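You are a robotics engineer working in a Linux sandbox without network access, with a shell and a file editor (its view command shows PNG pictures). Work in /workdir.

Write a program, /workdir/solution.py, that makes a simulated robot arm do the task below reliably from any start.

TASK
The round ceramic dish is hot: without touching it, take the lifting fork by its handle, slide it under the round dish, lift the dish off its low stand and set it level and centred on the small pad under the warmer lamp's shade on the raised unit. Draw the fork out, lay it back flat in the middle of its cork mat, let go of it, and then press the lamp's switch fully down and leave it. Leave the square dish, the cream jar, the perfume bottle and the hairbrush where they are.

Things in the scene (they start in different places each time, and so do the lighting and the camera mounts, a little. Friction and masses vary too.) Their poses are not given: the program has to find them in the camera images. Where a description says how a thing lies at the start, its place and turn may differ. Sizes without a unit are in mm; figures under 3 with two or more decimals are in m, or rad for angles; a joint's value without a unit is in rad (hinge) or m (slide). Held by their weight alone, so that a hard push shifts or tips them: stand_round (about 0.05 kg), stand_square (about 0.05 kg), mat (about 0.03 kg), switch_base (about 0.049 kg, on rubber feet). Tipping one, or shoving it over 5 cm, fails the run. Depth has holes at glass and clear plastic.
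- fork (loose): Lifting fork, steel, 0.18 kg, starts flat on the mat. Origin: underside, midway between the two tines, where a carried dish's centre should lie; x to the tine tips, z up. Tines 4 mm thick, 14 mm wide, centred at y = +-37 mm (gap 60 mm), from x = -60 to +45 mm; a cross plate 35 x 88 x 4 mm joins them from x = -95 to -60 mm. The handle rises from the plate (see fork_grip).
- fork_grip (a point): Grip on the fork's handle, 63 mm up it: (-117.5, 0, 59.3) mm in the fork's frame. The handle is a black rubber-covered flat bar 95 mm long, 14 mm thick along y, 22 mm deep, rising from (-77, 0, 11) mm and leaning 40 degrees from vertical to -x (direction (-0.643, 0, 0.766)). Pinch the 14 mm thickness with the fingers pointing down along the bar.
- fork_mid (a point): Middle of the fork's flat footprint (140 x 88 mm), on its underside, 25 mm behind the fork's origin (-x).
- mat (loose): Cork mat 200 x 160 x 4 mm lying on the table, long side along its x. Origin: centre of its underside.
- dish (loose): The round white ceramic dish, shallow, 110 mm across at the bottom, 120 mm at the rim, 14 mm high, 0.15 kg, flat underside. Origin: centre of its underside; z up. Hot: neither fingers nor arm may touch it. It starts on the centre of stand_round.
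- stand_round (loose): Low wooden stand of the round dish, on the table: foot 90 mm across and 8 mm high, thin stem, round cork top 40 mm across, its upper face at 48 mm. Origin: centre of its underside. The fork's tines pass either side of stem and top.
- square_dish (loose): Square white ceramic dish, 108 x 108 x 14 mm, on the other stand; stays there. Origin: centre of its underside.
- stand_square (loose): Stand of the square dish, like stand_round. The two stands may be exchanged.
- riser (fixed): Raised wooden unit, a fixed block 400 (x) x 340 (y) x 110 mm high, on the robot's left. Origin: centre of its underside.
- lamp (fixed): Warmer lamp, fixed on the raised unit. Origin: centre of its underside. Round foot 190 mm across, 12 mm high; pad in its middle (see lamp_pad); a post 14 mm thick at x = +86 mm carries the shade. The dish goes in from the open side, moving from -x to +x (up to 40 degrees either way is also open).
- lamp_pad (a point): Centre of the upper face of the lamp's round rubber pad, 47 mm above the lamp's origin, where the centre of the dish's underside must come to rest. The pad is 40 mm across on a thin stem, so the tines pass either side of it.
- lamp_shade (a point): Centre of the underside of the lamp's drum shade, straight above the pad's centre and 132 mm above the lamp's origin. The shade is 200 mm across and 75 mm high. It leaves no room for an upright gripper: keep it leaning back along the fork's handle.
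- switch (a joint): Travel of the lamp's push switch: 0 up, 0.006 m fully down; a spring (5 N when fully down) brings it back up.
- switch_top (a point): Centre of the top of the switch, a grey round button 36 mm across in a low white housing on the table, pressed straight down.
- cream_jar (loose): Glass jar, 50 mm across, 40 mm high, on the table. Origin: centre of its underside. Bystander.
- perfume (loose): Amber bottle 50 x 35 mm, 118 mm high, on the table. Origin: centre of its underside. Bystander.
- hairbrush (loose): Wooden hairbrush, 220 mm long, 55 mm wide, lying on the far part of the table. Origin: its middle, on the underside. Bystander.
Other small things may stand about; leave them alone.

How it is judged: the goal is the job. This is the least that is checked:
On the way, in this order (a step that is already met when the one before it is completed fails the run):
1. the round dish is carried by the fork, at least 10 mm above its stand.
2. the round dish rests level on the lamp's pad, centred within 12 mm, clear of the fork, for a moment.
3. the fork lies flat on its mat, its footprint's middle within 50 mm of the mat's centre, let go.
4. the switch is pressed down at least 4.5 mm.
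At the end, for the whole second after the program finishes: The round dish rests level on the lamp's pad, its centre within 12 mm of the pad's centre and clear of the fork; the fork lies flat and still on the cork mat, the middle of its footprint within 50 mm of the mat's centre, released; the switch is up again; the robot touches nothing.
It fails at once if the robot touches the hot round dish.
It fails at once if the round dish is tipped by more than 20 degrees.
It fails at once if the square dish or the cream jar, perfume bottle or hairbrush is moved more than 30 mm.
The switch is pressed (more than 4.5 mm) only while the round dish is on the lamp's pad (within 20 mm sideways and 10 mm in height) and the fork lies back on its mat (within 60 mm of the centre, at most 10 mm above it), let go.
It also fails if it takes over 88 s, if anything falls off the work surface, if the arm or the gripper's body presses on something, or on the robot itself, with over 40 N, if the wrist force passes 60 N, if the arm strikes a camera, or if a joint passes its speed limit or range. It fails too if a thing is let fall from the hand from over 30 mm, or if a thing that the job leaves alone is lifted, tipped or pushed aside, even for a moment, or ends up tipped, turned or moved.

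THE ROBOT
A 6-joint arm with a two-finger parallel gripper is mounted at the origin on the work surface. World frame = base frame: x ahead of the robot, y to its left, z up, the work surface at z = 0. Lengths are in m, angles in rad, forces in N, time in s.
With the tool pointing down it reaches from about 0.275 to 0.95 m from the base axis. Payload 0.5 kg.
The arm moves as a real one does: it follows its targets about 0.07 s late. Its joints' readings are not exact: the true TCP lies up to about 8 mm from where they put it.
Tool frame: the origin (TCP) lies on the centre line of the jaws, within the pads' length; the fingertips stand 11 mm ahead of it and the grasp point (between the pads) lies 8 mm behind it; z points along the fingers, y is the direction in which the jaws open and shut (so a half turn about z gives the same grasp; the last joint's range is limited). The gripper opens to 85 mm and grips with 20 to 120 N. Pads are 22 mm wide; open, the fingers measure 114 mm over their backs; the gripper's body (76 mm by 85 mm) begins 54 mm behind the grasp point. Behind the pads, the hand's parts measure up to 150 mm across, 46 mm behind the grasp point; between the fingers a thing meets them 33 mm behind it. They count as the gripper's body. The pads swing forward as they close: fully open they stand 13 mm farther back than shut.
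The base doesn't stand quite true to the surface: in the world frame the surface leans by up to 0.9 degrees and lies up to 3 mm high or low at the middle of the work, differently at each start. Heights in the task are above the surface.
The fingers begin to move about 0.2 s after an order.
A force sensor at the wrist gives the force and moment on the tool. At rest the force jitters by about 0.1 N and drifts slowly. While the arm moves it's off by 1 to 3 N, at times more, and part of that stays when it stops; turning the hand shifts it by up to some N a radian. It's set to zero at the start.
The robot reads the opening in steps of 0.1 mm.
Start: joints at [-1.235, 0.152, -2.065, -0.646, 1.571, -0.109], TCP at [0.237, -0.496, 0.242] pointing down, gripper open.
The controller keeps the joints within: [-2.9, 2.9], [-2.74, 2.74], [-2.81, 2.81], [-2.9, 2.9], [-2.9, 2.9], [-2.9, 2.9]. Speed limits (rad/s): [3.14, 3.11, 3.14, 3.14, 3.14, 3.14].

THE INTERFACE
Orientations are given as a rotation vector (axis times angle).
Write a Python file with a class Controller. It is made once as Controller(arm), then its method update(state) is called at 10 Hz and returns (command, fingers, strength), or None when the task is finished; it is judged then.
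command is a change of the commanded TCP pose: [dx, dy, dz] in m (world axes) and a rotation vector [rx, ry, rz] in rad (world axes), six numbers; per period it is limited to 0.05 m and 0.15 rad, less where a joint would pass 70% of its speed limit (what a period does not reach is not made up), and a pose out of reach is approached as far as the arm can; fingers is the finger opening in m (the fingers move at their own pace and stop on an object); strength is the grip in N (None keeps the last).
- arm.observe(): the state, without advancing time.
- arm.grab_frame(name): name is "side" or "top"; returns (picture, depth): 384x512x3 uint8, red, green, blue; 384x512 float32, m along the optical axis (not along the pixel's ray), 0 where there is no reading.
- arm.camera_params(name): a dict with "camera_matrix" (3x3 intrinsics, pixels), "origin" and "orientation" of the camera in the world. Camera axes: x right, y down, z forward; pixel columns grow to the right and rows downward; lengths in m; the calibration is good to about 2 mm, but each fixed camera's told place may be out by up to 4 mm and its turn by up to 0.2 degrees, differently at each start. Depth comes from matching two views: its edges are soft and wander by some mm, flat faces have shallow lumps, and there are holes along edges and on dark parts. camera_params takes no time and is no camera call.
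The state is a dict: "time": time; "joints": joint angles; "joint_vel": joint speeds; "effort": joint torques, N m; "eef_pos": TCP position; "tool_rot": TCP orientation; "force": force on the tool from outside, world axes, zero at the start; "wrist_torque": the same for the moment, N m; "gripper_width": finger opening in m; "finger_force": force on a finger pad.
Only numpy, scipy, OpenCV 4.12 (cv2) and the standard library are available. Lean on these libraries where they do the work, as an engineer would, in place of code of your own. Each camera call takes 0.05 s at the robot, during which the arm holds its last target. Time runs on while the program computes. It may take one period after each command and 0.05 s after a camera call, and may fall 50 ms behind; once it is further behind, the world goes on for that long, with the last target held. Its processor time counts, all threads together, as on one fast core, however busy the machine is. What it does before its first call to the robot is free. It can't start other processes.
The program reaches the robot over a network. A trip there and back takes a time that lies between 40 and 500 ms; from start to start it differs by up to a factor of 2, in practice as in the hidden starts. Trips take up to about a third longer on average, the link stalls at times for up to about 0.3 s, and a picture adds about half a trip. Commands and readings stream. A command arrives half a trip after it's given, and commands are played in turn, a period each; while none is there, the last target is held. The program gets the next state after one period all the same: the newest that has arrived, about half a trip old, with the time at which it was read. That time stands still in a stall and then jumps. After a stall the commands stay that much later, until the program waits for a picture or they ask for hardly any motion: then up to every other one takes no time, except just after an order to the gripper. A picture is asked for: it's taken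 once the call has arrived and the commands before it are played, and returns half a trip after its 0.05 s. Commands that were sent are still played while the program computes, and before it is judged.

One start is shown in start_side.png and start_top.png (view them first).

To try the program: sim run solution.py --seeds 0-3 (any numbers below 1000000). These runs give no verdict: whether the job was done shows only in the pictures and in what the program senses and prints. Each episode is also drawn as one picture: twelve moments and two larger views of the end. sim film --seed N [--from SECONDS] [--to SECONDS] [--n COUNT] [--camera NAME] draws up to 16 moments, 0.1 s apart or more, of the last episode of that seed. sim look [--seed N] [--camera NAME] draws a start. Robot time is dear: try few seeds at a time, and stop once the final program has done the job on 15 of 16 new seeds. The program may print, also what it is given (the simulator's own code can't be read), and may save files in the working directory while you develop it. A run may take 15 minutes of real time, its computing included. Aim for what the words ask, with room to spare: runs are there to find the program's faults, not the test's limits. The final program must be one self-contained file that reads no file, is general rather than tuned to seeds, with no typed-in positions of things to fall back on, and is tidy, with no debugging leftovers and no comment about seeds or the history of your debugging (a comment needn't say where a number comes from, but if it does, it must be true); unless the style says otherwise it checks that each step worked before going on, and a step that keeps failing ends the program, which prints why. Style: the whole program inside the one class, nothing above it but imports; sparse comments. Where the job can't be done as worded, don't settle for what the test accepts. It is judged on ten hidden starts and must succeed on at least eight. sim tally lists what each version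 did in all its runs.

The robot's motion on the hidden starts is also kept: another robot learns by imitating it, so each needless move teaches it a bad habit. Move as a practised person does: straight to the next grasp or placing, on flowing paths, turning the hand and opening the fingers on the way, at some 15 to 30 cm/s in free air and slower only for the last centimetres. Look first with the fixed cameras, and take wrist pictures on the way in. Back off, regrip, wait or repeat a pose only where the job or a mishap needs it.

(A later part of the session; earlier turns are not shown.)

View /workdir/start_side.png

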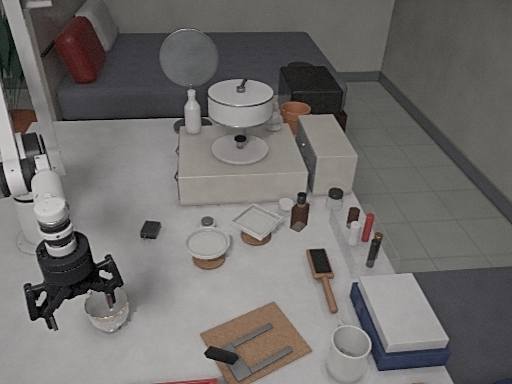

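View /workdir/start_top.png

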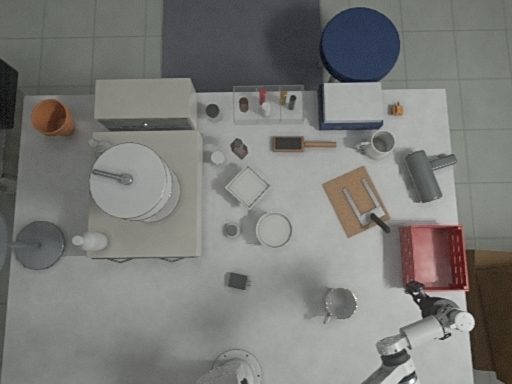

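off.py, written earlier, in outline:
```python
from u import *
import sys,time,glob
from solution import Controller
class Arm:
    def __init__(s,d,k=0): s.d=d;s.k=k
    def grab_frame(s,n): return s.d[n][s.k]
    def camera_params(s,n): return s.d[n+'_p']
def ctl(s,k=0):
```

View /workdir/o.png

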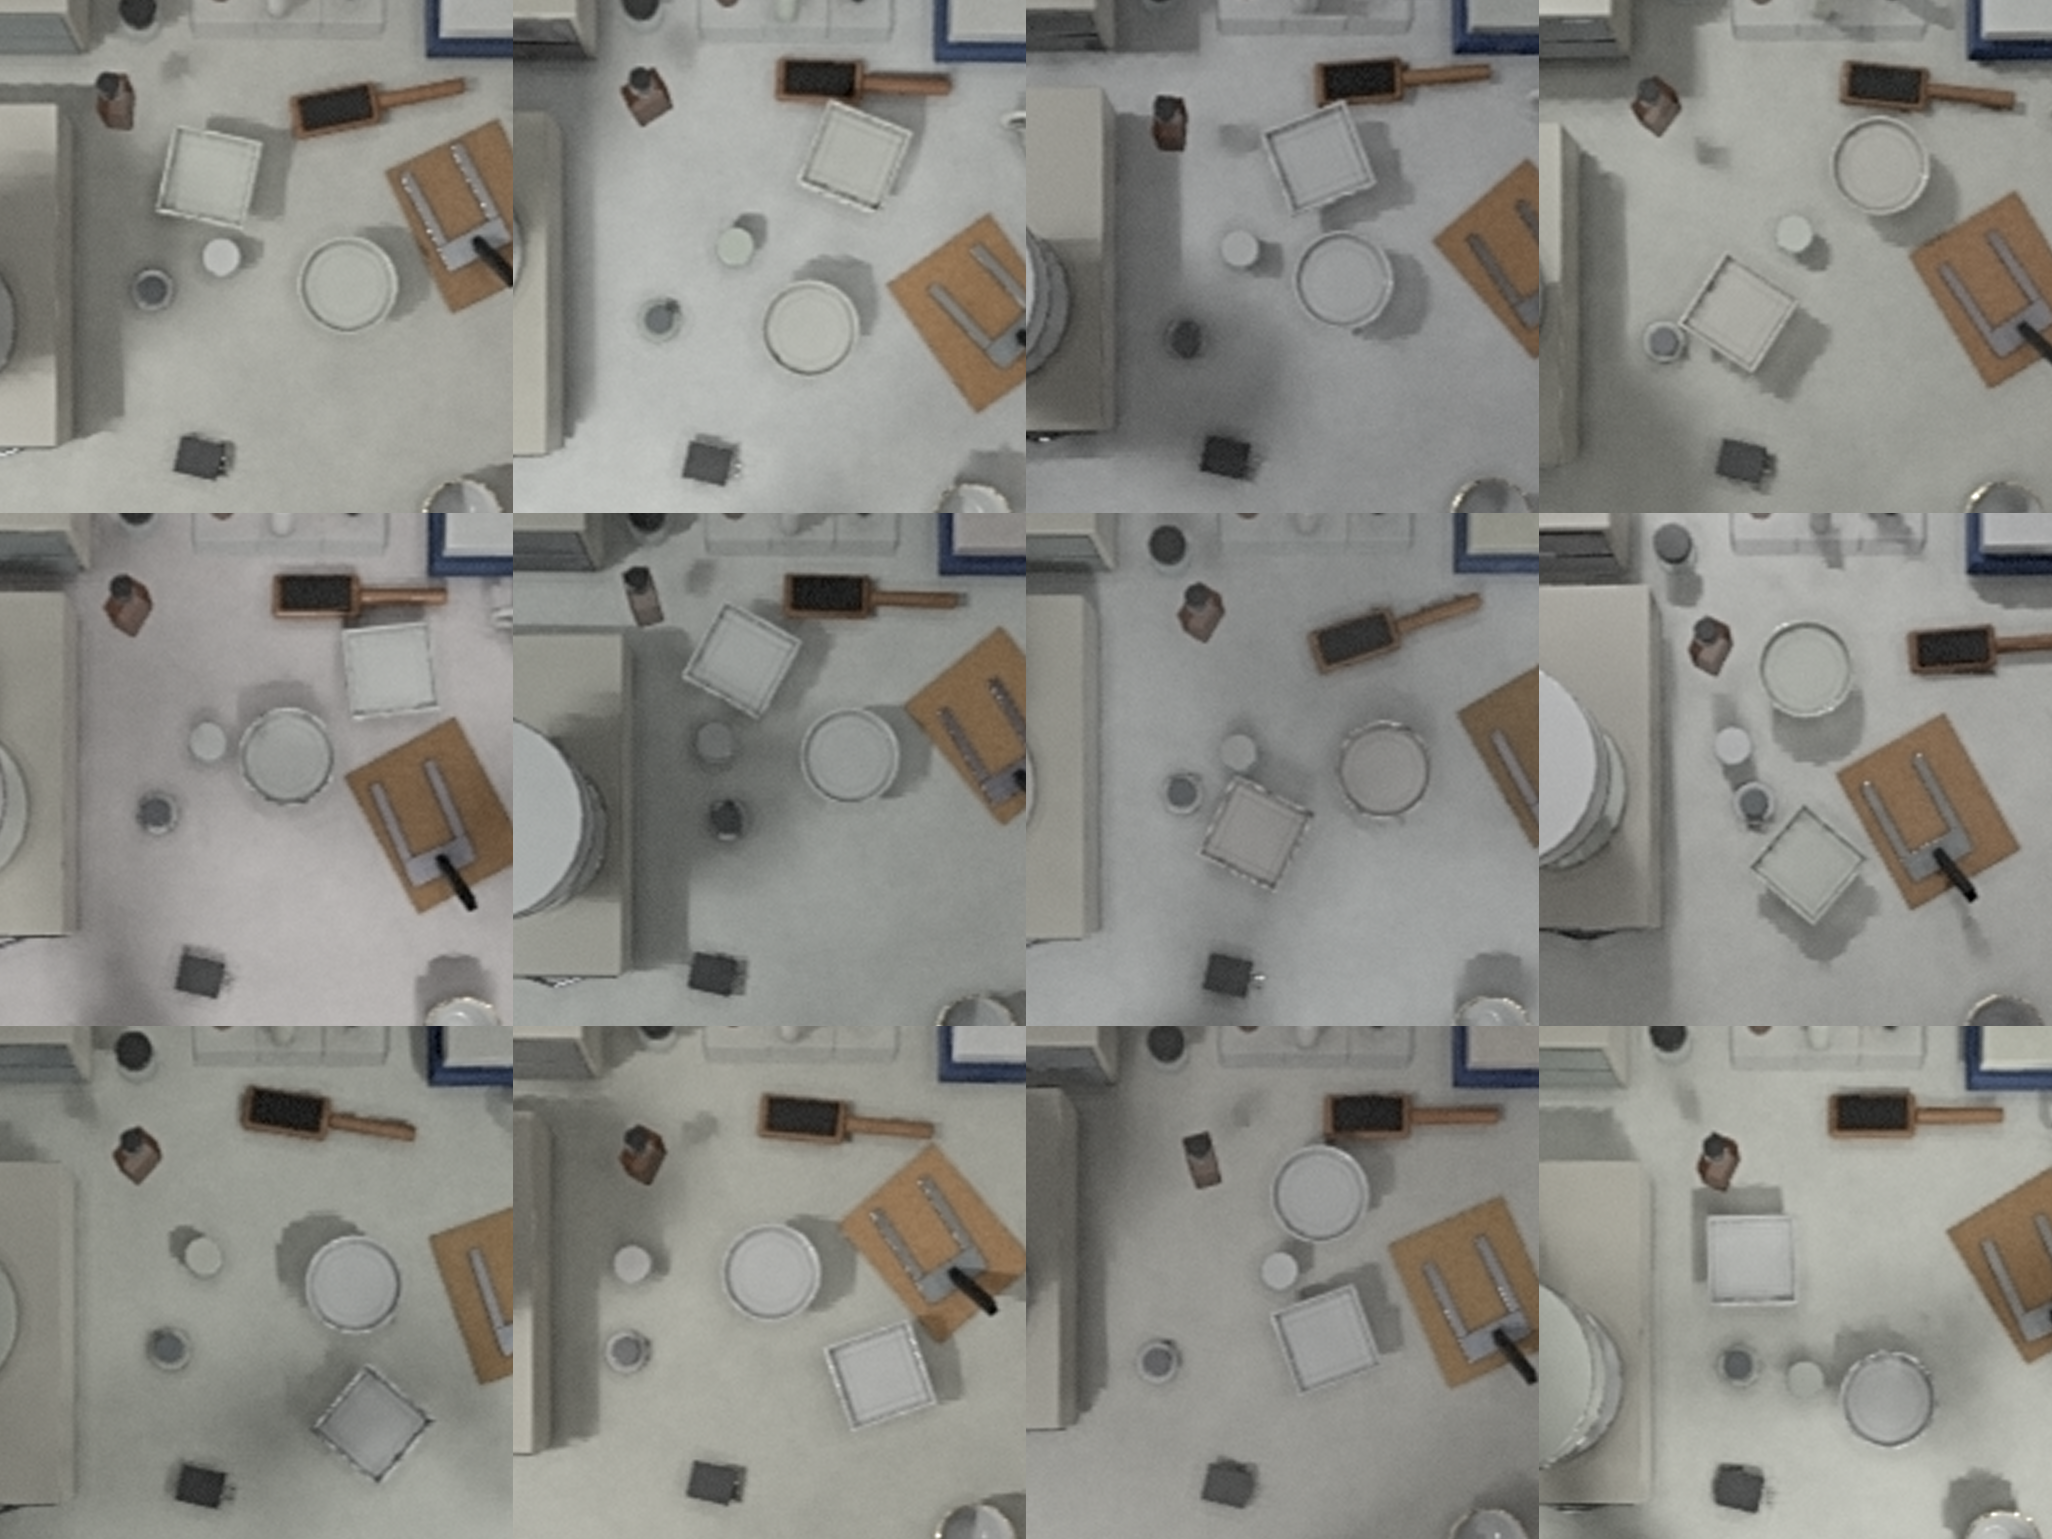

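```bash
cd /workdir; cat > t.py <<'E'
from off import *
from scipy import ndimage
ims=[]
for s in range(12):
    d=load(s);c=Controller(Arm(d));view=c.look('top')
    o=[]
    for guess in c.disc_candidates(view, 0.02, 0.011, 0.025):
        z = np.median(c.read(view, view["height"], guess + c.circles([0.004, 0.008]), 0.02))
        centres = c.grid(guess, 0.009, 0.001).reshape(-1, 2)
        shade = c.read(view, view["shade"], centres[:, None, None] + c.circles([0.015, 0.0215], 36), z)
        contrast = np.sort(shade[:, 1] - shade[:, 0], axis=1)[:, 3:18].mean(axis=1)
        o.append((*guess.round(2).tolist(),round(float(z),3),round(float(contrast.max()),2)))
    print(s,o)
    if s in(0,2,8,11):
        h=cv2.applyColorMap(np.clip((view['height']+.005)/.045*255,0,255).astype('u1'),cv2.COLORMAP_TURBO)
        w=cv2.applyColorMap(np.clip((view['warmth'])/.3*255,0,255).astype('u1'),cv2.COLORMAP_TURBO)
        ims.append(cv2.resize(np.hstack([h[130:330,170:500],w[130:330,170:500]]),None,fx=2.3,fy=2.3))
cv2.imwrite('o.png',np.vstack(ims))
E
python3 t.py
```

View /workdir/o.png

```text
0 [(0.3, -0.01, 0.022, 0.02), (0.51, 0.05, 0.021, 0.31), (0.73, -0.15, 0.022, 0.07), (0.74, -0.21, 0.022, 0.04), (0.23, -0.33, 0.014, -0.02), (0.76, -0.32, 0.021, 0.05), (0.44, -0.55, 0.032, 0.06), (0.31, -0.55, 0.031, 0.03)]
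1 [(0.47, 0.06, 0.021, 0.23), (0.29, 0.0, 0.021, 0.01), (0.77, -0.11, 0.021, 0.16), (0.86, -0.55, 0.028, 0.07), (0.77, -0.18, 0.02, 0.09), (0.22, -0.33, 0.016, -0.04), (0.44, -0.38, 0.011, 0.03), (0.44, -0.55, 0.04, 0.06)]
2 [(0.45, 0.04, 0.023, 0.19), (0.3, -0.01, 0.024, 0.05), (0.77, -0.14, 0.022, 0.12), (0.23, -0.34, 0.013, -0.01), (0.05, -0.05, 0.013, -0.0), (0.77, -0.21, 0.025, 0.13), (0.07, 0.01, 0.012, 0.0), (0.51, -0.43, 0.014, 0.04)]
3 [(0.45, 0.09, 0.025, 0.25), (0.29, -0.01, 0.02, 0.01), (0.77, -0.16, 0.021, 0.12), (0.23, -0.34, 0.015, -0.0), (0.76, -0.23, 0.025, 0.05), (0.06, 0.03, 0.016, 0.01), (0.0, -0.07, 0.018, 0.02), (0.44, -0.55, 0.027, 0.08)]
4 [(0.49, 0.05, 0.023, 0.23), (0.29, -0.01, 0.022, 0.02), (0.77, -0.12, 0.024, 0.13), (0.77, -0.18, 0.025, 0.03), (0.21, -0.34, 0.015, 0.0), (0.43, -0.32, 0.035, 0.09)]
5 [(0.49, -0.03, 0.021, 0.18), (0.29, -0.01, 0.022, 0.01), (0.77, -0.12, 0.021, 0.15), (0.77, -0.2, 0.02, 0.06), (0.23, -0.33, 0.014, -0.03), (0.03, -0.05, 0.015, 0.03), (0.53, -0.38, 0.01, -0.01), (0.74, -0.51, 0.006, 0.1)]
6 [(0.52, 0.04, 0.021, 0.27), (0.29, -0.01, 0.021, 0.04), (0.22, -0.34, 0.012, -0.0), (0.7, -0.14, 0.025, 0.06), (0.73, -0.2, 0.022, 0.07), (0.75, -0.3, 0.016, 0.08)]
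7 [(0.51, -0.03, 0.021, 0.32), (0.7, -0.31, 0.024, 0.02), (0.71, -0.24, 0.023, 0.11), (0.71, -0.41, 0.018, 0.09), (0.21, -0.34, 0.016, 0.02), (0.24, -0.34, 0.015, 0.02), (0.86, -0.55, 0.026, 0.05), (0.03, -0.06, 0.012, -0.0)]
8 [(0.47, 0.03, 0.023, 0.17), (0.29, -0.01, 0.023, 0.02), (0.77, -0.08, 0.023, 0.14), (0.75, -0.15, 0.023, 0.16), (0.06, -0.02, 0.012, 0.01), (0.75, -0.22, 0.021, 0.06), (0.49, -0.42, 0.022, 0.22), (0.57, -0.44, 0.01, -0.01)]
9 [(0.3, -0.0, 0.022, 0.03), (0.46, 0.1, 0.02, 0.23), (0.75, -0.09, 0.024, 0.09), (0.75, -0.16, 0.023, 0.07), (0.74, -0.26, 0.018, 0.08), (0.23, -0.34, 0.013, -0.02)]
10 [(0.45, 0.08, 0.02, 0.28), (0.3, -0.01, 0.022, -0.0), (0.76, -0.22, 0.024, 0.05), (0.22, -0.33, 0.013, 0.01), (0.76, -0.16, 0.022, 0.06), (0.31, -0.55, 0.034, 0.04), (0.74, -0.52, 0.007, 0.06), (0.43, -0.55, 0.045, 0.02)]
11 [(0.44, -0.01, 0.023, 0.28), (0.29, -0.01, 0.025, -0.0), (0.76, -0.14, 0.022, 0.09), (0.76, -0.21, 0.024, 0.08), (0.21, -0.34, 0.015, 0.03), (0.04, -0.05, 0.018, 0.03), (0.75, -0.32, 0.021, 0.08), (0.05, 0.02, 0.017, 0.03)]
```

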